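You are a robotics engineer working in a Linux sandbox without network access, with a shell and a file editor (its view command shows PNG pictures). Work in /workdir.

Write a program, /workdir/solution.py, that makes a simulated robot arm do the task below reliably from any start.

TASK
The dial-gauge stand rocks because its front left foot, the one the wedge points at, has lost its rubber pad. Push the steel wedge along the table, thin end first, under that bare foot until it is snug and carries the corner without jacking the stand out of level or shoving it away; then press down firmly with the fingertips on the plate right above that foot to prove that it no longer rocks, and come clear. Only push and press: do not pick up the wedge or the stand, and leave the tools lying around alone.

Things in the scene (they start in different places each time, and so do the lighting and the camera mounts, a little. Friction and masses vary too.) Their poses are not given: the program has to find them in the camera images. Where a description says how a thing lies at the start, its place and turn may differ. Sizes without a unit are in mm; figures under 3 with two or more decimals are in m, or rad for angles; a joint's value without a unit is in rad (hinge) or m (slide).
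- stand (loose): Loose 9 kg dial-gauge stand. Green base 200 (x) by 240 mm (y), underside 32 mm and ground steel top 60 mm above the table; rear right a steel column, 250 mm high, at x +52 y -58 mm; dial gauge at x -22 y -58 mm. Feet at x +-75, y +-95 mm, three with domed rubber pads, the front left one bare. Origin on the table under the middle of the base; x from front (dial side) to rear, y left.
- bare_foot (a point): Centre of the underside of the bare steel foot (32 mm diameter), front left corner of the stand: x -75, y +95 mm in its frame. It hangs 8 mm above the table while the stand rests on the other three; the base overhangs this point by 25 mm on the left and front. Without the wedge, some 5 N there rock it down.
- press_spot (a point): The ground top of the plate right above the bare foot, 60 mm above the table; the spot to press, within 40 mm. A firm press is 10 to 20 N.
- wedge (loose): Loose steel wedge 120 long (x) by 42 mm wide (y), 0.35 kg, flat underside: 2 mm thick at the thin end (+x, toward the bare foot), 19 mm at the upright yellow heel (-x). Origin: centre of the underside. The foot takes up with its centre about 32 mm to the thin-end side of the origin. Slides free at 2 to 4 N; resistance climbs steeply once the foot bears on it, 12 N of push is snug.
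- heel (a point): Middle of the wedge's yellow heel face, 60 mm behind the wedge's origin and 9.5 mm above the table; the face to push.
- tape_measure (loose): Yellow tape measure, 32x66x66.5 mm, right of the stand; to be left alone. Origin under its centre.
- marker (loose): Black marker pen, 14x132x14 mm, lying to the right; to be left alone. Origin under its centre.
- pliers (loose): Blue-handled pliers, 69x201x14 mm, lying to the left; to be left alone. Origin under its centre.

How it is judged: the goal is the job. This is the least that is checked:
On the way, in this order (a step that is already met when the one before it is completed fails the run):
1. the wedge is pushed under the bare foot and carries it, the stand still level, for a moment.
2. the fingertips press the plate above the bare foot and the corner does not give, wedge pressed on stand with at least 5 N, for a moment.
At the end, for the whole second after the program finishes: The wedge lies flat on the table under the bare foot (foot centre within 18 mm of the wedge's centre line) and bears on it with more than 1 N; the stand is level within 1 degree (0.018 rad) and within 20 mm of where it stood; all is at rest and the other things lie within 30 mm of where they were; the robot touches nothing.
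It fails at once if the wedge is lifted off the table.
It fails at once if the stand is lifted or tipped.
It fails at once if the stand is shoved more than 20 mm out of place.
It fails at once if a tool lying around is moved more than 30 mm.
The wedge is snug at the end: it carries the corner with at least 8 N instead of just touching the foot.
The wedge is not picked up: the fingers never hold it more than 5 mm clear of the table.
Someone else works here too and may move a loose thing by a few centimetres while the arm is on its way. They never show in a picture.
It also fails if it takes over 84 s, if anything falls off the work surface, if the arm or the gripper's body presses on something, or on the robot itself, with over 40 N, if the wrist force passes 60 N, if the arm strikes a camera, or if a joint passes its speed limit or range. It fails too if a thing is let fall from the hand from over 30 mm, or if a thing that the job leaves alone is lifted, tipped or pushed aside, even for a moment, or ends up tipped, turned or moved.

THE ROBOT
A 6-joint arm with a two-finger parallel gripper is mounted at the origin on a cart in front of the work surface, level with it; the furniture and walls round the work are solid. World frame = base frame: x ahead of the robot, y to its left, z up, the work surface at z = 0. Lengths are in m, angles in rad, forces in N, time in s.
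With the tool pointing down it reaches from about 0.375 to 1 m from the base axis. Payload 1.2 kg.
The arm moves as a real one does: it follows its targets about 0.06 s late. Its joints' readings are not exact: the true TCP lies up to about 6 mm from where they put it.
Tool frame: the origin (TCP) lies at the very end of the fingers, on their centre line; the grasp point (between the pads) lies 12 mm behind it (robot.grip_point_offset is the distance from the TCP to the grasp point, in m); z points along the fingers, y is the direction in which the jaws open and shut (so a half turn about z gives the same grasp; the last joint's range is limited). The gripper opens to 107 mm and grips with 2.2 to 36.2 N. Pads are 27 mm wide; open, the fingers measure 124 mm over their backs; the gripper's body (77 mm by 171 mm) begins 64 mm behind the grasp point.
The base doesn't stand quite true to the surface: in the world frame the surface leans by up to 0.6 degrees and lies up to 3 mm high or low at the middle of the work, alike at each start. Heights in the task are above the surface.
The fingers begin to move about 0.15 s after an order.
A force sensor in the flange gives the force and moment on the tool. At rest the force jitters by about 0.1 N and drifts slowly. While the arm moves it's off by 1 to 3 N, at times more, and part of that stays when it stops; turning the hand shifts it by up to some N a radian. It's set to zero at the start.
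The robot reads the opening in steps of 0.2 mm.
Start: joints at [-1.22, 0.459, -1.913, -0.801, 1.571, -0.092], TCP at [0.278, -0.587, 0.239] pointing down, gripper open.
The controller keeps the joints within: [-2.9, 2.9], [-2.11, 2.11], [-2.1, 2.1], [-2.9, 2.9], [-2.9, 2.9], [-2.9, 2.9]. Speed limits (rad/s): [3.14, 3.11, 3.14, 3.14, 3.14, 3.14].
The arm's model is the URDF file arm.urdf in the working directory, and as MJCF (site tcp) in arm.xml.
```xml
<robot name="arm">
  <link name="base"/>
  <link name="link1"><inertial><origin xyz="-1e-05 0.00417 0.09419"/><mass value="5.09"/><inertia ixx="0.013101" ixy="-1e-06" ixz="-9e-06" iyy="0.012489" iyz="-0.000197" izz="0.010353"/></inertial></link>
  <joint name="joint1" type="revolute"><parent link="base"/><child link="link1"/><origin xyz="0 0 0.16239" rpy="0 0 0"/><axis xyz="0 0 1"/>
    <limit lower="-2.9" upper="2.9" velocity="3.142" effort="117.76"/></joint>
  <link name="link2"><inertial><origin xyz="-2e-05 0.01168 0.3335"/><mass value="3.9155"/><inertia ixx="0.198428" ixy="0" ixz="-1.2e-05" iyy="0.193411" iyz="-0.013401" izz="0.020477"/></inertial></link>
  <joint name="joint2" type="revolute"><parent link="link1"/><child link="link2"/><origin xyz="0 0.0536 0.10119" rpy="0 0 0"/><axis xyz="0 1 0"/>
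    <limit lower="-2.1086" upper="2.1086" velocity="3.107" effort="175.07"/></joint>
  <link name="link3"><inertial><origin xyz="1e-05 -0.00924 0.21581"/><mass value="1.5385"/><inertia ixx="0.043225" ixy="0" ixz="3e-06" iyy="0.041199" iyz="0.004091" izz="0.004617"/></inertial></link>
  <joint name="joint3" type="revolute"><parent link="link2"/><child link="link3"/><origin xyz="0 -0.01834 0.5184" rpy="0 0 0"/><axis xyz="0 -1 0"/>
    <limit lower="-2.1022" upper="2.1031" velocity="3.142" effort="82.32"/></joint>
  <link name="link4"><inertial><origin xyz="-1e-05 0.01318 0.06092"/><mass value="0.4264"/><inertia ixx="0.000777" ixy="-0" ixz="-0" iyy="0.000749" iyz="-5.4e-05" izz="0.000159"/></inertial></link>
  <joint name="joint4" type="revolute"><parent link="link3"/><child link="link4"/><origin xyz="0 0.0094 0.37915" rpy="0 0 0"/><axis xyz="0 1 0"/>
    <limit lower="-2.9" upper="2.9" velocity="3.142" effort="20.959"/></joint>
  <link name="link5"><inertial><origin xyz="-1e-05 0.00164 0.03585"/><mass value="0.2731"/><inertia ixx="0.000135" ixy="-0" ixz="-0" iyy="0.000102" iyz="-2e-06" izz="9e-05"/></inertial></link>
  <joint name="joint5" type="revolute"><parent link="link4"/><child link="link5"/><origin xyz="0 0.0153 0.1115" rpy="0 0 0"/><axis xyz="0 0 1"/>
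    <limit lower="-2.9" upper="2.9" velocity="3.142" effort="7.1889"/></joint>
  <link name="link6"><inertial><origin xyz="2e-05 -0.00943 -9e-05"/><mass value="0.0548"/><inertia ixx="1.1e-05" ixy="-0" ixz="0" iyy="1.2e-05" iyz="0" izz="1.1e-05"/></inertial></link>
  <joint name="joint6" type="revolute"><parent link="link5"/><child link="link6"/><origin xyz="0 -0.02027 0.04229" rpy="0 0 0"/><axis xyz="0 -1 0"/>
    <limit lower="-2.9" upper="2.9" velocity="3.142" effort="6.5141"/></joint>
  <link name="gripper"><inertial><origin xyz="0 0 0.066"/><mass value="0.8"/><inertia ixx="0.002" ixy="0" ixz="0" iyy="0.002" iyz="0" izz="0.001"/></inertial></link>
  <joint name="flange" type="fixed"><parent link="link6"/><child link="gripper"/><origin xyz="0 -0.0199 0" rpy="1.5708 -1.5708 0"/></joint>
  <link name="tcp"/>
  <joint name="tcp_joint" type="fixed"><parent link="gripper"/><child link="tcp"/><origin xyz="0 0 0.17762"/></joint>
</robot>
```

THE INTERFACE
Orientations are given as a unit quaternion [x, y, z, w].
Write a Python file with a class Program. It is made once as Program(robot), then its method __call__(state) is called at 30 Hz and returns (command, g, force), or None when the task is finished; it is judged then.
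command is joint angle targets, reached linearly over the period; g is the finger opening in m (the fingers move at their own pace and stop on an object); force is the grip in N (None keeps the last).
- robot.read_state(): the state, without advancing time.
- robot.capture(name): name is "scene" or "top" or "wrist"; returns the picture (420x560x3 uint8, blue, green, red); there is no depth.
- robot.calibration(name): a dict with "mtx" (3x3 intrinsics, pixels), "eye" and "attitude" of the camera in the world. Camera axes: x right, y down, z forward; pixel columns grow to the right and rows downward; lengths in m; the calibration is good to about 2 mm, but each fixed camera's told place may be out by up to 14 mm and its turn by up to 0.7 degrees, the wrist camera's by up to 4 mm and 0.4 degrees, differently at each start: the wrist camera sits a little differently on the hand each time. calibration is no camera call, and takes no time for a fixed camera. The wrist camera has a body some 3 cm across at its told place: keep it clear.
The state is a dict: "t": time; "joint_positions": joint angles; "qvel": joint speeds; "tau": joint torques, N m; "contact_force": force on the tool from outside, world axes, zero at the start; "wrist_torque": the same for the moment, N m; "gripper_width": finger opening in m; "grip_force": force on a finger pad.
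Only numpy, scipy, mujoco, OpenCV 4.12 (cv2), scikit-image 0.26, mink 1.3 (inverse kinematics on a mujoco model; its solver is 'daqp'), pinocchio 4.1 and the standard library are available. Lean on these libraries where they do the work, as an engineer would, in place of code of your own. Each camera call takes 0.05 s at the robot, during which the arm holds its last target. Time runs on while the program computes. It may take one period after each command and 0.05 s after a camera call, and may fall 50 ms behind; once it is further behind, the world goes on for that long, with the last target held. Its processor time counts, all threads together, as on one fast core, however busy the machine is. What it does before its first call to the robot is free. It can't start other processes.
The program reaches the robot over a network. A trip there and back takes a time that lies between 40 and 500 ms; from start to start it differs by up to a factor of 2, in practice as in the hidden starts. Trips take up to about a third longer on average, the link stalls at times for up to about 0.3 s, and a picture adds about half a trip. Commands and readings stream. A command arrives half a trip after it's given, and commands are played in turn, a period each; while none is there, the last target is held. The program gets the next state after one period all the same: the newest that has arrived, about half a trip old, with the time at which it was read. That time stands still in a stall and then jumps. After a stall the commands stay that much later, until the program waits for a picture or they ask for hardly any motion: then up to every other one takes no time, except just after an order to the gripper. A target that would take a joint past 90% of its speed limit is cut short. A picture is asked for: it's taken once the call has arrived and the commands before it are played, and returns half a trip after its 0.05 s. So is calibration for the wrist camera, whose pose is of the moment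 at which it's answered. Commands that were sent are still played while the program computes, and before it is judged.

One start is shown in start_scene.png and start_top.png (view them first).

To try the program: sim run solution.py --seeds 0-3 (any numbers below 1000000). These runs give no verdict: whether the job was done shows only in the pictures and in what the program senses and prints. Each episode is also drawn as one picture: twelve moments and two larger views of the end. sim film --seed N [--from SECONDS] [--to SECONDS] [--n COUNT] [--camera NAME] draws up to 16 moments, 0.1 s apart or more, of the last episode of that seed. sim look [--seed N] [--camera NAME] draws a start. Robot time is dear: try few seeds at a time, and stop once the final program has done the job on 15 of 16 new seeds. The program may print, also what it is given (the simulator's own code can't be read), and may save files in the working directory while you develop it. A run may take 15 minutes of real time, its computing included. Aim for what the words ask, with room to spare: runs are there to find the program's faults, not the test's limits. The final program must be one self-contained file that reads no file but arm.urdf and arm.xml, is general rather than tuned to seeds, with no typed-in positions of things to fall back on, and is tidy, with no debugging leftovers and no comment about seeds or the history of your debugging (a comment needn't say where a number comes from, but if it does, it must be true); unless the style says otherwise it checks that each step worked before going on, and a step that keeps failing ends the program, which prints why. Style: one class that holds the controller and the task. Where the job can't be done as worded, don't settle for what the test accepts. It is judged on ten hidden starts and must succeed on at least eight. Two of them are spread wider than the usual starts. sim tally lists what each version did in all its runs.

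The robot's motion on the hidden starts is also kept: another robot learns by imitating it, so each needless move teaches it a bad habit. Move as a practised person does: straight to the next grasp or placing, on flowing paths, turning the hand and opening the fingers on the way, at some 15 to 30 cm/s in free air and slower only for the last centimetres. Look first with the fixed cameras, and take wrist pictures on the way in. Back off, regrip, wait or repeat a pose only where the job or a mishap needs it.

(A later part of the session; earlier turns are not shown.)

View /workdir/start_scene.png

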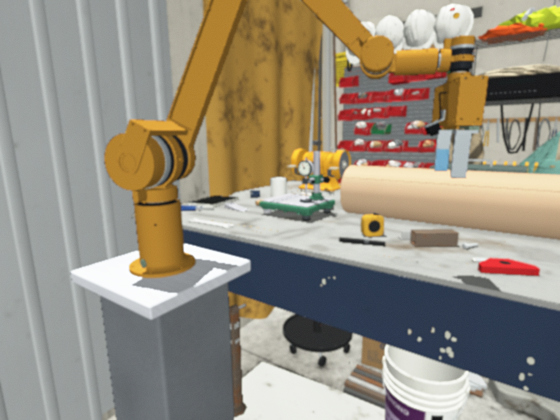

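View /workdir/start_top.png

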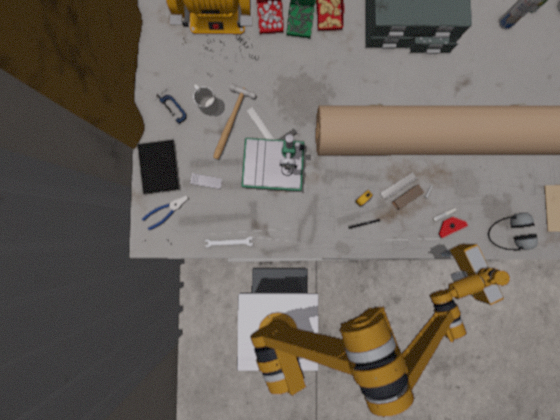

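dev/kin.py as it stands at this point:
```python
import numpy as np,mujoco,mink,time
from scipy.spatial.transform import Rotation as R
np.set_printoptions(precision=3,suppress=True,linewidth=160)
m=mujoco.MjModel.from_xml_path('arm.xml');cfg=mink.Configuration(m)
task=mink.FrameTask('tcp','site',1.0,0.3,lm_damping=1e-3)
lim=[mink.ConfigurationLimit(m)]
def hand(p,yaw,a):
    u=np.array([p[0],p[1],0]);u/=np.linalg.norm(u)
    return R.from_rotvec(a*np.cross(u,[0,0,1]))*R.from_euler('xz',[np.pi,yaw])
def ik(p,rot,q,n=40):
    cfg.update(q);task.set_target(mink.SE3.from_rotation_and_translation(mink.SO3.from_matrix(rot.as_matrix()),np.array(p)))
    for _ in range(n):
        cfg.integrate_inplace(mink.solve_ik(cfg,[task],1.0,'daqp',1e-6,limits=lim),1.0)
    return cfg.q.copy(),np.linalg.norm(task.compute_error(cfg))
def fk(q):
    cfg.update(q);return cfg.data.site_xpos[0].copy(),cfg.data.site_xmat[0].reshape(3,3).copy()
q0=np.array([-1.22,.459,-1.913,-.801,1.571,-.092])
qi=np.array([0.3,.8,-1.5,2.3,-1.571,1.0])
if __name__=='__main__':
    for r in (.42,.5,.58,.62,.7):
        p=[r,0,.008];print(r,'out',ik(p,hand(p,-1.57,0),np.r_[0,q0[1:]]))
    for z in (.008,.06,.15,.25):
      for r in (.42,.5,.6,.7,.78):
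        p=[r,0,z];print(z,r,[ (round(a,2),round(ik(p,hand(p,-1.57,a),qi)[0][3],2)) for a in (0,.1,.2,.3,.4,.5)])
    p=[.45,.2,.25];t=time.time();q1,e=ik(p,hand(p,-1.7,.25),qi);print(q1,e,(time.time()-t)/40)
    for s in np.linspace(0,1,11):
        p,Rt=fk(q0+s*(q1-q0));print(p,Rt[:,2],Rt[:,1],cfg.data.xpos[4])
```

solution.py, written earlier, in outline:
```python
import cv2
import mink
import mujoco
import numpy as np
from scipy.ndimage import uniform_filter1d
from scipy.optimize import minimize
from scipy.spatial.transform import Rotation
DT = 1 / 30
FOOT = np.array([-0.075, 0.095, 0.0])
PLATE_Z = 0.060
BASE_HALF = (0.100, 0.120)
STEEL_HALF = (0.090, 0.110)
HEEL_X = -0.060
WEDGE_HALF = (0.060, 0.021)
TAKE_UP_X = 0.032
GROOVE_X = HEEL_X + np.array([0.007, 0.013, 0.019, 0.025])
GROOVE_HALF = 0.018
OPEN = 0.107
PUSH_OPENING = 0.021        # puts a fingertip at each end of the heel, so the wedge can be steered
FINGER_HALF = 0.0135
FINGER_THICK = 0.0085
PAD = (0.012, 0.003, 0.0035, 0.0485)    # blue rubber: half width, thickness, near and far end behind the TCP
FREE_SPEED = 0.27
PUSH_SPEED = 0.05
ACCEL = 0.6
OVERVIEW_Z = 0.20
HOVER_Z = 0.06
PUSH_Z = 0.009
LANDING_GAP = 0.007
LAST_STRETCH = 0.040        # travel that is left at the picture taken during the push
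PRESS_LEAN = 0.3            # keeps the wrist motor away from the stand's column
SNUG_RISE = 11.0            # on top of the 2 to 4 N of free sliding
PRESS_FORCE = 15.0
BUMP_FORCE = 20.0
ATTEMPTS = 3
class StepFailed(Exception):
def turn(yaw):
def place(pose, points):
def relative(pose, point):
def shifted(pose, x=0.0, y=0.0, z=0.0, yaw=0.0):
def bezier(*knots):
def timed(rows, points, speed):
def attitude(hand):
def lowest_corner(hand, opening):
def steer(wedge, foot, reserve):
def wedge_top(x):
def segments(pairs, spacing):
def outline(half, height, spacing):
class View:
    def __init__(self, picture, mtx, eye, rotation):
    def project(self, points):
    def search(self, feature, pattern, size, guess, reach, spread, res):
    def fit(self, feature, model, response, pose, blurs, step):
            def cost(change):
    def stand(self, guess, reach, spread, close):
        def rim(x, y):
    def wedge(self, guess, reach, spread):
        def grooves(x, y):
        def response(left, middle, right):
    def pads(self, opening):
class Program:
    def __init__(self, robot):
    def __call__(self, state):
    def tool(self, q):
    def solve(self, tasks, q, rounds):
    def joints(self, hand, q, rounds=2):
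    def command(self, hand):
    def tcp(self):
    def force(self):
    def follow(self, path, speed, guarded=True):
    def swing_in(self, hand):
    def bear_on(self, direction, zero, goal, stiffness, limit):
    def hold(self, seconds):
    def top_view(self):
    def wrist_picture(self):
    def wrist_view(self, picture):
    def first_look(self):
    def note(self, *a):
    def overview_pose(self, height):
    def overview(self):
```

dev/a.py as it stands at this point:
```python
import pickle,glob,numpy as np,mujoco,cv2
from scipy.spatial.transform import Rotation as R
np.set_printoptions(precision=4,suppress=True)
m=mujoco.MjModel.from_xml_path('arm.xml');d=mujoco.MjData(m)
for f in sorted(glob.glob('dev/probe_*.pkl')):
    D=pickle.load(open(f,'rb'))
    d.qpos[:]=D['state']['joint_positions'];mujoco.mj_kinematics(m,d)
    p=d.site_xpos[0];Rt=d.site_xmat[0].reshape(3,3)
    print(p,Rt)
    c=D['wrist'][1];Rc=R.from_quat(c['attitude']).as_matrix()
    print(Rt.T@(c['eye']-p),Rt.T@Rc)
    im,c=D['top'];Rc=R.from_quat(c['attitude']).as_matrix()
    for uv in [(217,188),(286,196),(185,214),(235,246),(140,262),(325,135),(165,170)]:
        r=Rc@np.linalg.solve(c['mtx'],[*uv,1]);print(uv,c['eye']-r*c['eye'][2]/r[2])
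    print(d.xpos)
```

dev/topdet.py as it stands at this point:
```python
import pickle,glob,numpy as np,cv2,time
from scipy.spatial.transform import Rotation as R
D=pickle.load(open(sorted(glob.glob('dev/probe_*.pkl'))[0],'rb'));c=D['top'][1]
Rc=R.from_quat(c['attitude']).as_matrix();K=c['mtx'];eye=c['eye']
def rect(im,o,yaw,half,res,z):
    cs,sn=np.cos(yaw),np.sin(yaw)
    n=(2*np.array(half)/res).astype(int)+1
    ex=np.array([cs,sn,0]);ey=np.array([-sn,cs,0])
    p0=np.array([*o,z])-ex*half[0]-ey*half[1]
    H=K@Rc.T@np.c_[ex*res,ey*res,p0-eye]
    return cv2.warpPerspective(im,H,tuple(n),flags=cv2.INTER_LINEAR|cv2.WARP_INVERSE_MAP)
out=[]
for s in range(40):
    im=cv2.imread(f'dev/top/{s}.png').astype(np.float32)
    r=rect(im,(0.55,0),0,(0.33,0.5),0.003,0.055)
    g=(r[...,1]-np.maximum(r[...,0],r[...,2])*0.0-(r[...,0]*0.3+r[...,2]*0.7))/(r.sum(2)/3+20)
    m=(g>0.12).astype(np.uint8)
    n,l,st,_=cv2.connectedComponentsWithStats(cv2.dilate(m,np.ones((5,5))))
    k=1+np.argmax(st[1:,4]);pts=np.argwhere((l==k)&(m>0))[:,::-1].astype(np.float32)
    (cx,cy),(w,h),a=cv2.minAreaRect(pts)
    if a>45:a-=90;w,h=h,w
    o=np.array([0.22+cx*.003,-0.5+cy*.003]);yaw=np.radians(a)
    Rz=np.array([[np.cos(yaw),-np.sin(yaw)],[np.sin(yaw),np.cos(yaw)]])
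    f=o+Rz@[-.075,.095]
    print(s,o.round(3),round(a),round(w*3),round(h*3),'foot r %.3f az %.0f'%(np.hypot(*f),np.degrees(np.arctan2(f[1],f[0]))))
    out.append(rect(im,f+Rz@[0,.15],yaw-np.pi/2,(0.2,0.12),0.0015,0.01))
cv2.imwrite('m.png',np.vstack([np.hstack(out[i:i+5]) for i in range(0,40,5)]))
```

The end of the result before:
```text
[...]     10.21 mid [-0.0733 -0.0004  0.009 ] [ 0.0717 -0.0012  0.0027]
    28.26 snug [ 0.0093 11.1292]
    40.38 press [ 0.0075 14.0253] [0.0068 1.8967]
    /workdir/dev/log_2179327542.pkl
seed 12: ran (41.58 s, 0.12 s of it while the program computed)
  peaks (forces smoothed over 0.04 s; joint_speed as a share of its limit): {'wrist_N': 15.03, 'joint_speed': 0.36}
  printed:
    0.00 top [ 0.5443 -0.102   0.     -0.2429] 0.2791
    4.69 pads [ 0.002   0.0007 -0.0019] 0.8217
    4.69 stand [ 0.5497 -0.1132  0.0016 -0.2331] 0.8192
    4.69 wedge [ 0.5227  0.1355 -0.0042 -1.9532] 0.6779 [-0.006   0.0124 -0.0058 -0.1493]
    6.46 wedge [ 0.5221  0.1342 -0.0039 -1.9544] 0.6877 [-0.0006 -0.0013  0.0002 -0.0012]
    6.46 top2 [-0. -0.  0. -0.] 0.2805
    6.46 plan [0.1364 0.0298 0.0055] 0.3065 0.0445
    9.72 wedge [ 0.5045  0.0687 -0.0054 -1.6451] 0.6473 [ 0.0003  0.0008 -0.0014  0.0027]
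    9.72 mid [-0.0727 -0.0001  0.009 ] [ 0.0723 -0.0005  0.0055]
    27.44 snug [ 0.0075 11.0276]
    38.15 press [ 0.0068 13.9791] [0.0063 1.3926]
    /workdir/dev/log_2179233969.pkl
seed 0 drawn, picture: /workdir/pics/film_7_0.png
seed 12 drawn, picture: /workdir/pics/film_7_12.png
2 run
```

```bash
cd /workdir; cat > dev/plot.py <<'E'
import sys;sys.path[:0]=['dev','.']
import pickle,numpy as np
import matplotlib;matplotlib.use('Agg');import matplotlib.pyplot as plt
E
python dev/plot.py; cat > dev/dump.py <<'E'
import sys;sys.path[:0]=['dev','.']
import pickle,numpy as np
from kin import fk
from solution import turn
D=pickle.load(open(sys.argv[1],'rb'));t0,t1,k=float(sys.argv[2]),float(sys.argv[3]),int(sys.argv[4])
ref=None
for i,(st,q,h,ph) in enumerate(D['rows']):
    if t0<=st['t']<=t1 and i%k==0 and h is not None:
        p=fk(st['joint_positions'])[0];T=turn(h[3]);ref=h[:3] if ref is None else ref
        print('%.2f'%st['t'],ph.ljust(14),'cmd',((h[:3]-ref)@T*1e3).round(2),'meas',((p-ref)@T*1e3).round(2),'F',(st['contact_force']@T).round(1),round(st['gripper_width']*1e3,1))
E
python dev/dump.py dev/log_2179233969.pkl 7 11.5 4;python dev/dump.py dev/log_2179233969.pkl 11.5 27.5 15; python dev/dump.py dev/log_2179233969.pkl 27.4 29 3;  python dev/dump.py dev/log_2179233969.pkl 29 42 10
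```

View /workdir/pics/film_7_12.png

```text
7.12 push/follow    cmd [0. 0. 0.] meas [11.75  0.16 11.03] F [-0.5 -0.6  0.1] 21.0
7.25 push/follow    cmd [ -6.91  -0.01 -13.44] meas [10.84  0.72 11.17] F [ 0.1 -0.9  0.6] 21.0
7.38 push/follow    cmd [ -9.9   -0.02 -25.16] meas [5.2  1.2  7.71] F [-0.3 -0.9  1.2] 21.0
7.53 push/follow    cmd [-10.38  -0.02 -34.41] meas [-5.12  0.2  -7.56] F [-1.1 -0.5  0.1] 21.0
7.65 push/follow    cmd [ -6.85  -0.12 -39.54] meas [ -8.91  -0.87 -21.33] F [-0.7 -1.2  0.3] 21.0
7.75 push/follow    cmd [ -0.76  -1.72 -40.  ] meas [-10.17  -0.46 -29.22] F [-1.1 -1.1  0.2] 21.0
7.91 push/follow    cmd [  5.2  -4.2 -40. ] meas [ -9.8    0.08 -38.09] F [-1.1 -0.6  0.4] 21.0
8.05 push/follow    cmd [ 11.09  -6.85 -40.  ] meas [ -4.14  -0.9  -41.06] F [-3.3 -1.3  1.9] 21.0
8.15 push/follow    cmd [ 16.89  -9.67 -40.  ] meas [  0.6   -2.56 -40.63] F [-1.7 -1.1 -0.8] 21.0
8.30 push/follow    cmd [ 22.61 -12.65 -40.  ] meas [  7.08  -5.7  -39.86] F [-1.3 -0.7 -0.9] 21.0
8.45 push/follow    cmd [ 28.24 -15.8  -40.  ] meas [ 13.51  -9.27 -39.87] F [-2.5 -0.3 -0.3] 21.0
8.58 push/follow    cmd [ 33.78 -19.11 -40.  ] meas [ 19.06 -12.6  -39.87] F [-2.  -0.8 -0.3] 21.0
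8.71 push/follow    cmd [ 39.22 -22.58 -40.  ] meas [ 24.15 -15.91 -39.9 ] F [-2.  -0.2 -0.4] 21.0
8.86 push/follow    cmd [ 44.56 -26.2  -40.  ] meas [ 30.23 -19.9  -39.92] F [-2.7 -1.3  0.3] 21.0
8.98 push/follow    cmd [ 49.79 -29.98 -40.  ] meas [ 35.1  -23.52 -39.94] F [-2.2 -0.1  0.8] 21.0
9.10 push/follow    cmd [ 55.22 -32.97 -40.  ] meas [ 39.68 -26.83 -39.94] F [-2.   0.1  1.3] 21.0
9.24 push/follow    cmd [ 58.85 -33.35 -40.  ] meas [ 45.88 -29.85 -39.95] F [-1.8 -0.3  0.6] 21.0
9.76 push/follow    cmd [ 59.22 -33.33 -40.  ] meas [ 59.56 -33.25 -39.94] F [-1.8 -1.   0.5] 21.0
9.90 push/follow    cmd [ 60.78 -33.02 -40.  ] meas [ 59.57 -33.15 -39.96] F [-1.  -0.9  0.2] 21.0
10.03 push/follow    cmd [ 64.26 -32.76 -40.  ] meas [ 59.57 -33.04 -39.98] F [-1.1 -0.5  0.4] 21.0
10.15 push/follow    cmd [ 68.26 -32.76 -40.  ] meas [ 59.94 -33.1  -40.04] F [-2.5 -0.8  0.9] 21.0
10.28 push/follow    cmd [ 72.26 -32.76 -40.  ] meas [ 61.29 -33.03 -40.04] F [-2.7 -0.3  0.6] 21.0
10.43 push/follow    cmd [ 76.26 -32.76 -40.  ] meas [ 66.03 -32.87 -40.03] F [-2.2 -0.9  1.1] 21.0
10.57 push/follow    cmd [ 80.26 -32.76 -40.  ] meas [ 70.89 -32.77 -40.02] F [-2.4 -0.4  0.8] 21.0
10.71 push/follow    cmd [ 84.26 -32.76 -40.  ] meas [ 74.94 -32.76 -40.01] F [-1.8 -1.2  1.4] 21.0
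10.83 push/follow    cmd [ 88.26 -32.76 -40.  ] meas [ 78.68 -32.76 -40.01] F [-2.1 -0.2  1.1] 21.0
10.97 push/follow    cmd [ 91.3  -32.76 -40.  ] meas [ 82.91 -32.77 -40.  ] F [-2.1 -0.7  1.4] 21.0
11.06 push/bear_on   cmd [ 91.84 -32.76 -40.  ] meas [ 85.41 -32.77 -39.99] F [-2.4 -0.5  0.9] 21.0
11.22 push/bear_on   cmd [ 92.06 -32.76 -40.  ] meas [ 90.25 -32.75 -39.98] F [-1.4 -0.7  0.6] 21.0
11.38 push/bear_on   cmd [ 93.5  -32.76 -40.  ] meas [ 92.08 -32.71 -39.98] F [-2.  -0.9  1. ] 21.0
11.66 push/bear_on   cmd [0. 0. 0.] meas [-1.43 -0.04  0.03] F [-3.8 -0.7  1.4] 21.0
12.18 push/bear_on   cmd [ 1.68 -0.    0.  ] meas [ 0.45 -0.02  0.03] F [-5.7 -0.7  1.6] 21.0
12.66 push/bear_on   cmd [ 2.62 -0.    0.  ] meas [ 1.58 -0.02  0.04] F [-7.2 -1.1  1.7] 21.0
13.16 push/bear_on   cmd [ 2.9 -0.   0. ] meas [ 1.95 -0.04  0.05] F [-8.1 -1.1  1.7] 21.0
13.67 push/bear_on   cmd [ 3.05 -0.    0.  ] meas [ 1.96 -0.03  0.06] F [-8.7 -1.1  1.9] 21.0
14.14 push/bear_on   cmd [ 3.2 -0.   0. ] meas [ 2.12 -0.05  0.05] F [-8.6 -0.7  2.4] 21.0
14.68 push/bear_on   cmd [ 3.35 -0.    0.  ] meas [ 2.17 -0.04  0.06] F [-8.2 -1.   1.8] 21.0
15.14 push/bear_on   cmd [ 3.5 -0.   0. ] meas [ 2.27 -0.05  0.06] F [-9.1 -0.8  2.5] 21.0
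15.65 push/bear_on   cmd [ 3.65 -0.    0.  ] meas [ 2.4  -0.05  0.06] F [-9.4 -0.6  2.4] 21.0
16.17 push/bear_on   cmd [ 3.8 -0.   0. ] meas [ 2.5  -0.05  0.07] F [-9.5 -1.   2.4] 21.0
16.68 push/bear_on   cmd [3.95 0.   0.  ] meas [ 2.55 -0.05  0.07] F [-9.7 -1.   2.4] 21.0
17.17 push/bear_on   cmd [ 4.1 -0.   0. ] meas [ 2.69 -0.06  0.07] F [-9.6 -1.1  2.6] 21.0
17.66 push/bear_on   cmd [ 4.25 -0.    0.  ] meas [ 2.81 -0.06  0.07] F [-9.6 -1.   2.3] 21.0
18.16 push/bear_on   cmd [4.4 0.  0. ] meas [ 2.84 -0.06  0.07] F [-10.   -1.1   2. ] 21.0
18.67 push/bear_on   cmd [ 4.55 -0.    0.  ] meas [ 3.01 -0.07  0.08] F [-9.1 -1.   2.2] 21.0
19.17 push/bear_on   cmd [ 4.7 -0.   0. ] meas [ 3.04 -0.07  0.08] F [-10.2  -1.    2.2] 21.0
19.61 push/bear_on   cmd [ 4.85 -0.    0.  ] meas [ 3.2  -0.08  0.08] F [-10.2  -1.    2.6] 21.0
20.18 push/bear_on   cmd [ 5. -0.  0.] meas [ 3.21 -0.07  0.08] F [-10.7  -1.    2.3] 21.0
20.67 push/bear_on   cmd [ 5.15 -0.    0.  ] meas [ 3.33 -0.08  0.08] F [-10.9  -0.5   2.7] 21.0
21.18 push/bear_on   cmd [ 5.3 -0.   0. ] meas [ 3.5  -0.08  0.08] F [-10.7  -0.7   2.5] 21.0
21.63 push/bear_on   cmd [ 5.45 -0.    0.  ] meas [ 3.51 -0.08  0.09] F [-11.   -0.8   2.2] 21.0
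22.18 push/bear_on   cmd [ 5.6 -0.   0. ] meas [ 3.64 -0.08  0.09] F [-11.3  -0.7   2.3] 21.0
22.65 push/bear_on   cmd [ 5.75 -0.    0.  ] meas [ 3.76 -0.09  0.09] F [-11.2  -0.4   2. ] 21.0
23.17 push/bear_on   cmd [ 5.9 -0.   0. ] meas [ 3.82 -0.09  0.09] F [-11.4  -1.    1.9] 21.0
23.65 push/bear_on   cmd [ 6.05 -0.    0.  ] meas [ 3.95 -0.09  0.09] F [-11.5  -0.6   2. ] 21.0
24.15 push/bear_on   cmd [ 6.2 -0.   0. ] meas [ 3.95 -0.09  0.1 ] F [-11.9  -0.8   1.8] 21.0
24.67 push/bear_on   cmd [6.35 0.   0.  ] meas [ 4.14 -0.1   0.09] F [-11.8  -0.6   2.4] 21.0
25.17 push/bear_on   cmd [ 6.5 -0.   0. ] meas [ 4.27 -0.1   0.09] F [-11.9  -0.6   2.1] 21.0
25.68 push/bear_on   cmd [ 6.65 -0.    0.  ] meas [ 4.27 -0.1   0.1 ] F [-12.4  -0.8   2.1] 21.0
26.18 push/bear_on   cmd [ 6.8 -0.   0. ] meas [ 4.43 -0.1   0.11] F [-12.4  -0.8   2.4] 21.0
26.67 push/bear_on   cmd [ 6.95 -0.    0.  ] meas [ 4.43 -0.1   0.11] F [-13.   -0.8   2. ] 21.0
27.18 push/bear_on   cmd [ 7.1 -0.   0. ] meas [ 4.64 -0.11  0.11] F [-12.6  -1.    2.3] 21.0
27.47 push/hold      cmd [0. 0. 0.] meas [-2.53 -0.11  0.11] F [-13.   -0.9   2.1] 21.0
27.52 push/hold      cmd [0. 0. 0.] meas [-2.53 -0.11  0.11] F [-13.2  -0.8   2.5] 21.0
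27.67 push/hold      cmd [0. 0. 0.] meas [-2.41 -0.11  0.11] F [-12.2  -0.9   2.4] 21.0
27.76 press/follow   cmd [-0.11  0.    0.02] meas [-2.4  -0.11  0.11] F [-12.5  -1.1   2.3] 21.0
27.85 press/follow   cmd [-1.79  0.    0.85] meas [-2.39 -0.11  0.11] F [-12.7  -0.9   2.4] 21.0
27.95 press/follow   cmd [-5.46  0.    6.3 ] meas [-2.39 -0.11  0.1 ] F [-12.8  -0.9   2.1] 21.0
28.07 press/follow   cmd [-7.69  0.   18.84] meas [-2.39 -0.11  0.11] F [-12.7  -1.    2.2] 21.0
28.16 press/follow   cmd [-5.7   0.01 37.5 ] meas [-2.42 -0.09  0.11] F [-9.3 -0.3 -0.2] 12.6
28.27 press/follow   cmd [ 2.8   0.01 59.94] meas [-3.5  -0.77  4.43] F [-0.2 -0.7 -0.5] 1.1
28.37 press/follow   cmd [18.54  0.02 80.8 ] meas [-6.05 -0.86 15.1 ] F [-0.8 -0.8 -0.4] 0.4
28.46 press/follow   cmd [40.16  0.04 95.29] meas [-5.79 -0.24 32.18] F [-1.2 -0.5 -0.3] 0.4
28.57 press/follow   cmd [ 64.78   0.06 101.06] meas [ 1.04  0.46 57.19] F [-0.5 -0.9  0.2] 0.4
28.66 press/follow   cmd [86.52  0.07 98.35] meas [13.93  0.79 78.05] F [-1.9 -0.8  0.4] 0.4
28.71 press/follow   cmd [101.35   0.08  90.88] meas [23.43  1.   87.69] F [-1.9 -0.6 -0.1] 0.4
28.88 press/follow   cmd [109.78   0.09  82.47] meas [ 62.94   1.36 104.66] F [-1.4 -0.8  1.2] 0.4
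28.97 press/follow   cmd [113.81   0.09  75.2 ] meas [ 83.75   1.36 103.34] F [-0.9 -0.2  0.8] 0.4
29.08 press/follow   cmd [0. 0. 0.] meas [-13.81   1.16  27.72] F [-1.1 -0.6  0.5] 0.4
29.50 press/bear_on  cmd [ 0.11  0.   -2.06] meas [-1.69 -0.01  8.17] F [-0.6 -1.5  0.7] 0.4
29.83 press/bear_on  cmd [ 0.11  0.   -2.59] meas [-0.09 -0.08 -2.09] F [-0.6 -0.5  0.2] 0.4
30.17 press/bear_on  cmd [ 0.11  0.   -3.2 ] meas [ 0.08  0.12 -2.47] F [-0.7 -0.7 -0.2] 0.4
30.50 press/bear_on  cmd [ 0.11  0.   -4.01] meas [ 0.12  0.05 -3.25] F [-0.8 -0.9  0.2] 0.4
30.83 press/bear_on  cmd [ 0.11  0.   -4.9 ] meas [ 0.12  0.   -4.12] F [-1.2 -1.1 -0.1] 0.4
31.15 press/bear_on  cmd [ 0.11  0.   -5.7 ] meas [ 0.12  0.01 -4.93] F [-1.2 -0.9  0.1] 0.4
31.42 press/bear_on  cmd [ 0.11  0.   -6.45] meas [ 0.12 -0.02 -5.59] F [-0.8 -0.7  0.3] 0.4
31.81 press/bear_on  cmd [ 0.11  0.   -7.32] meas [ 0.12 -0.02 -6.57] F [-0.5 -0.8  0.2] 0.4
32.17 press/bear_on  cmd [ 0.11  0.   -8.17] meas [ 0.12 -0.03 -7.45] F [-0.2 -0.6  0.8] 0.4
32.45 press/bear_on  cmd [ 0.11  0.   -8.9 ] meas [ 0.12 -0.05 -8.09] F [-0.3 -0.5  0.5] 0.4
32.84 press/bear_on  cmd [ 0.11  0.   -9.14] meas [ 0.14 -0.09 -8.44] F [-0.9 -0.   5.1] 0.4
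33.17 press/bear_on  cmd [ 0.11  0.   -9.24] meas [ 0.14 -0.1  -8.54] F [-1.4  0.3  6.9] 0.4
33.50 press/bear_on  cmd [ 0.11  0.   -9.34] meas [ 0.14 -0.1  -8.54] F [-1.1  0.2  7.3] 0.4
33.83 press/bear_on  cmd [ 0.11  0.   -9.44] meas [ 0.15 -0.09 -8.57] F [-1.6  0.   7.8] 0.4
34.14 press/bear_on  cmd [ 0.11  0.   -9.54] meas [ 0.15 -0.09 -8.59] F [-1.5  0.3  8.4] 0.4
34.50 press/bear_on  cmd [ 0.11  0.   -9.64] meas [ 0.15 -0.09 -8.61] F [-1.8  0.2  8.9] 0.4
34.83 press/bear_on  cmd [ 0.11  0.   -9.74] meas [ 0.15 -0.09 -8.62] F [-1.6  0.4  9.1] 0.4
35.17 press/bear_on  cmd [ 0.11  0.   -9.84] meas [ 0.16 -0.09 -8.65] F [-1.9 -0.   9.8] 0.4
35.51 press/bear_on  cmd [ 0.11  0.   -9.94] meas [ 0.16 -0.09 -8.67] F [-1.8  0.2 10.4] 0.4
35.84 press/bear_on  cmd [  0.11   0.   -10.04] meas [ 0.16 -0.09 -8.69] F [-2.1  0.4 10.8] 0.4
36.11 press/bear_on  cmd [  0.11   0.   -10.14] meas [ 0.17 -0.09 -8.7 ] F [-1.9  0.1 11.3] 0.4
36.33 press/bear_on  cmd [  0.11   0.   -10.24] meas [ 0.16 -0.09 -8.71] F [-2.4  0.  11.8] 0.4
36.83 press/bear_on  cmd [  0.11   0.   -10.34] meas [ 0.17 -0.1  -8.73] F [-2.5  0.1 12.5] 0.4
37.17 press/bear_on  cmd [  0.11   0.   -10.44] meas [ 0.17 -0.09 -8.75] F [-2.7  0.1 12.7] 0.4
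37.50 press/bear_on  cmd [  0.11   0.   -10.54] meas [ 0.17 -0.09 -8.77] F [-2.7  0.1 13.4] 0.4
37.83 press/bear_on  cmd [  0.11   0.   -10.64] meas [ 0.17 -0.1  -8.78] F [-2.7  0.1 14.1] 0.4
38.15 press/hold     cmd [  0.11   0.   -10.73] meas [ 0.18 -0.09 -8.8 ] F [-2.9 -0.2 14.5] 0.4
38.51 press/hold     cmd [  0.11   0.   -10.73] meas [ 0.18 -0.09 -8.81] F [-2.9 -0.1 14.9] 0.4
38.83 press/hold     cmd [  0.11   0.   -10.73] meas [ 0.18 -0.09 -8.81] F [-3.  -0.1 14.9] 0.4
39.17 come_clear/follow cmd [-0.15  0.   -4.72] meas [ 0.18 -0.09 -8.81] F [-2.8  0.  15. ] 0.4
39.46 come_clear/follow cmd [-18.7    0.    49.82] meas [ 0.07  0.   -6.33] F [-0.3 -0.4 -0.4] 0.4
39.82 come_clear/follow cmd [-48.15   0.    87.5 ] meas [-20.36   0.04  54.06] F [0.3 0.2 0.4] 0.4
Traceback (most recent call last):
  File "/workdir/dev/plot.py", line 3, in <module>
    import matplotlib;matplotlib.use('Agg');import matplotlib.pyplot as plt
    ^^^^^^^^^^^^^^^^^
ModuleNotFoundError: No module named 'matplotlib'
```

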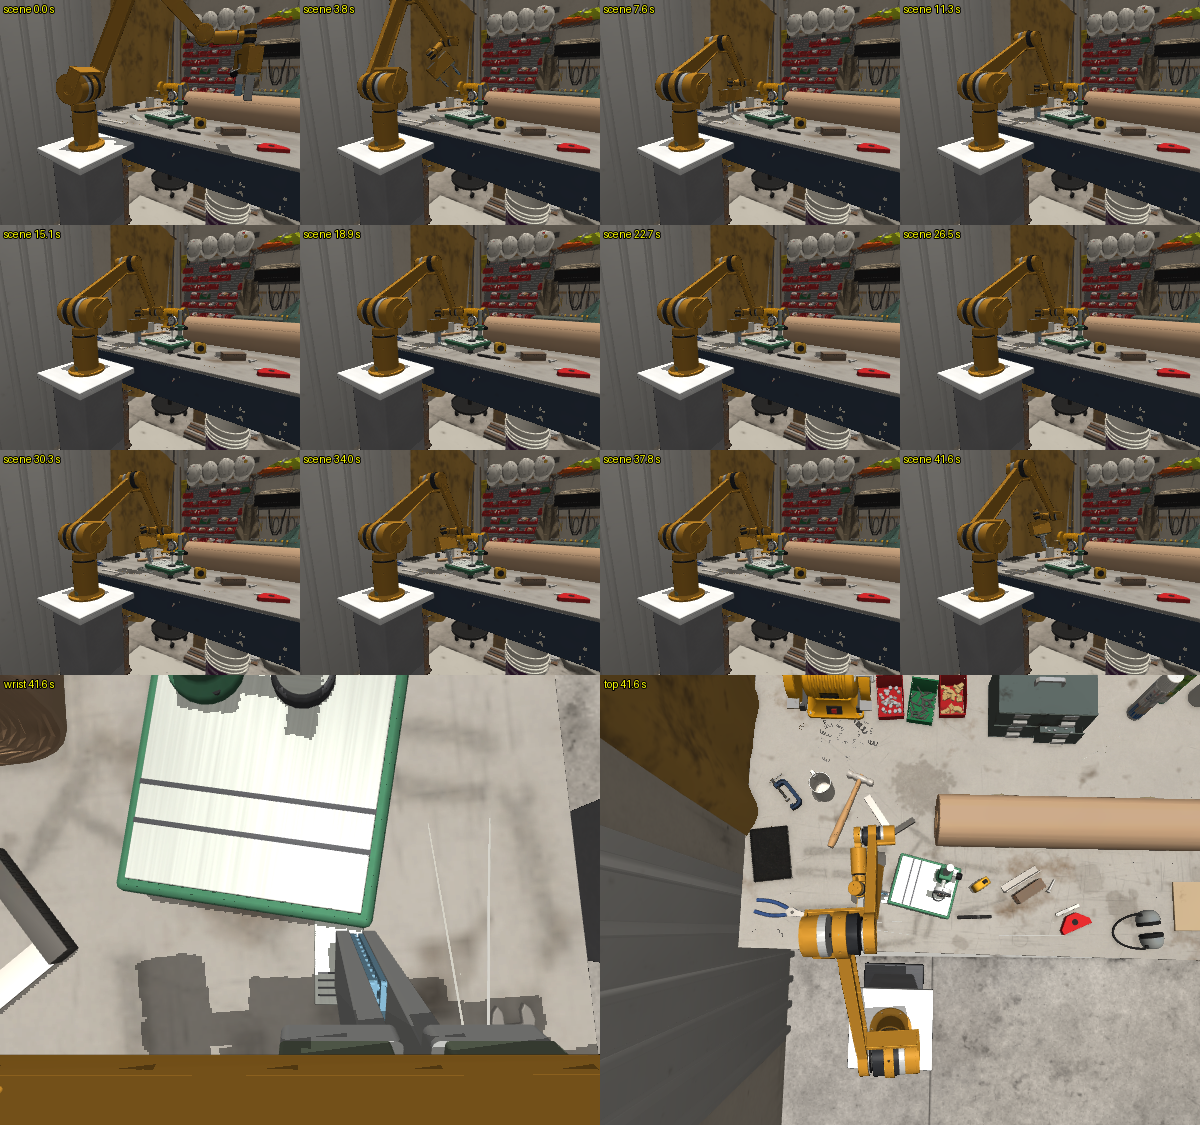

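```bash
cd /workdir; time (seq 40 159 | xargs -P 1 -I{} sh -c 'p=$(sim look --seed {} --camera top | awk "{print \$2}"); mv $p dev/top/{}.png'); cat > dev/stats.py <<'E'
import sys;sys.path[:0]=['dev','.']
from solution import *
import pickle,glob
c=pickle.load(open(sorted(glob.glob('dev/probe_*.pkl'))[0],'rb'))['top'][1]
def flat(v,f,pose,half,res):
    n=np.round(np.array(half)/res).astype(int)
    H=v.projection@np.c_[turn(pose[3])[:,:2]*res,place(pose,[*(-n*res),0])-v.eye]
    return cv2.warpPerspective(f,H,tuple(2*n+1),flags=cv2.INTER_LINEAR|cv2.WARP_INVERSE_MAP)
rows=[];tiles=[]
for s in range(160):
    v=View(cv2.imread(f'dev/top/{s}.png'),c['mtx'],c['eye'],Rotation.from_quat(c['attitude']).as_matrix())
    S,sc=v.stand(np.array([.6,0,0,0.]),(.25,.4),.8,False)
    b,g,r=cv2.split(v.picture);f=np.log(b+10)*1.0+1.5*np.clip(np.log((b+10)/(r+10)),-1,.1)
    def pat(x,y):
        d=np.maximum(abs(x)-.06,abs(y)-.021);t=(d<0)*(d>-.012)*1.;o=(d>0)*(d<.01)*1.;return t-o*t.sum()/o.sum()
    W,w=v.search(f,pat,.08,shifted(S,FOOT[0],FOOT[1]+.16,.01,-np.pi/2),(.045,.05),.4,.002)
    rel=relative(W,place(S,FOOT));blue=flat(v,(b-r)/(b+20),W,(.3,.2),.002)>.25
    pts=(np.argwhere(blue)[:,::-1]-[150,100])*.002
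    d=np.min(np.linalg.norm(pts-[-.075,0],axis=1)) if len(pts) else 1
    try: P,st=steer(W,place(S,FOOT),.02);dy=P[-1][3]-P[0][3]
    except StepFailed: dy=9
    rows.append((s,*S[[0,1,3]],sc,*relative(S,W)[:2],W[3]-S[3]+np.pi/2,*rel[:2],dy,np.hypot(*place(W,[-.08,0,0])[:2]),d))
    im=flat(v,v.picture,W,(.22,.12),.0015)
    if dy<9:
      for p in P[::12]:
        q=np.array([relative(W,place(p,[x,y,0]))[:2] for x,y in((-.087,-.019),(-.087,.019),(-.06,.021),(-.06,-.021))])/.0015+[147,80]
        for u in q: cv2.circle(im,tuple(u.round().astype(int)),0,(0,0,255))
    cv2.putText(im,str(s),(5,15),0,.5,(0,0,0));tiles.append(im)
R=np.array(rows);np.save('dev/stats.npy',R);np.set_printoptions(precision=3,suppress=True,linewidth=200)
print('seed sx sy syaw score wx wy wyaw L e turn r d');print(np.percentile(R,[0,3,25,50,75,97,100],axis=0))
print(R[np.argsort(-abs(R[:,10]))[:8]]);print(R[np.argsort(-R[:,11])[:4]])
o=np.argsort(R[:,-1])[:30]
cv2.imwrite('m.png',np.vstack([np.hstack([tiles[j] for j in o[i:i+5]]) for i in range(0,30,5)]).clip(0,255).astype(np.uint8))
E
python dev/stats.py
```

View /workdir/m.png

```text
seed sx sy syaw score wx wy wyaw L e turn r d
[[  0.      0.472  -0.238  -0.341   0.12   -0.103   0.219  -0.2     0.122  -0.058  -0.769   0.456   0.039]
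 [  4.77    0.497  -0.199  -0.332   0.171  -0.101   0.221  -0.2     0.126  -0.045  -0.582   0.477   0.051]
 [ 39.75    0.535  -0.113  -0.204   0.211  -0.083   0.231  -0.1     0.135  -0.022  -0.189   0.529   0.101]
 [ 79.5     0.564  -0.044  -0.084   0.245  -0.071   0.25    0.      0.152  -0.003  -0.021   0.588   0.147]
 [119.25    0.587   0.006   0.055   0.263  -0.06    0.263   0.1     0.166   0.011   0.082   0.644   0.204]
 [154.23    0.642   0.061   0.218   0.29   -0.045   0.273   0.2     0.178   0.044   0.504   0.707   1.   ]
 [159.      0.677   0.083   0.249   0.295  -0.043   0.299   0.25    0.196   0.059   0.732   0.74    1.   ]]
[[159.      0.576  -0.136  -0.148   0.262  -0.043   0.235   0.15    0.134  -0.053  -0.769   0.596   0.232]
 [ 98.      0.571  -0.098  -0.143   0.179  -0.099   0.237  -0.2     0.134   0.052   0.732   0.579   0.178]
 [146.      0.554  -0.172  -0.115   0.193  -0.047   0.225   0.1     0.127  -0.041  -0.643   0.552   1.   ]
 [  5.      0.527  -0.084  -0.158   0.227  -0.101   0.237  -0.15    0.137   0.047   0.631   0.546   0.186]
 [100.      0.495  -0.103  -0.326   0.208  -0.045   0.253   0.15    0.152  -0.053  -0.589   0.594   0.207]
 [ 60.      0.586  -0.144   0.229   0.2    -0.053   0.253   0.2     0.15   -0.053  -0.585   0.473   0.23 ]
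 [154.      0.548  -0.056  -0.243   0.232  -0.049   0.225   0.1     0.127  -0.039  -0.582   0.62    0.132]
 [ 46.      0.613  -0.136   0.036   0.249  -0.049   0.225   0.1     0.127  -0.039  -0.582   0.57    1.   ]]
[[14.     0.591  0.06  -0.226  0.23  -0.067  0.299  0.25   0.196 -0.058 -0.402  0.74   0.126]
 [21.     0.572  0.006 -0.312  0.23  -0.063  0.271 -0.15   0.176  0.014  0.091  0.724  0.146]
 [ 0.     0.558 -0.001 -0.337  0.256 -0.055  0.273  0.05   0.177 -0.029 -0.228  0.712  0.11 ]
 [13.     0.629  0.007 -0.17   0.236 -0.099  0.273 -0.2    0.17   0.059  0.513  0.709  0.098]]

real	7m55.192s
user	0m7.174s
sys	0m3.091s
```

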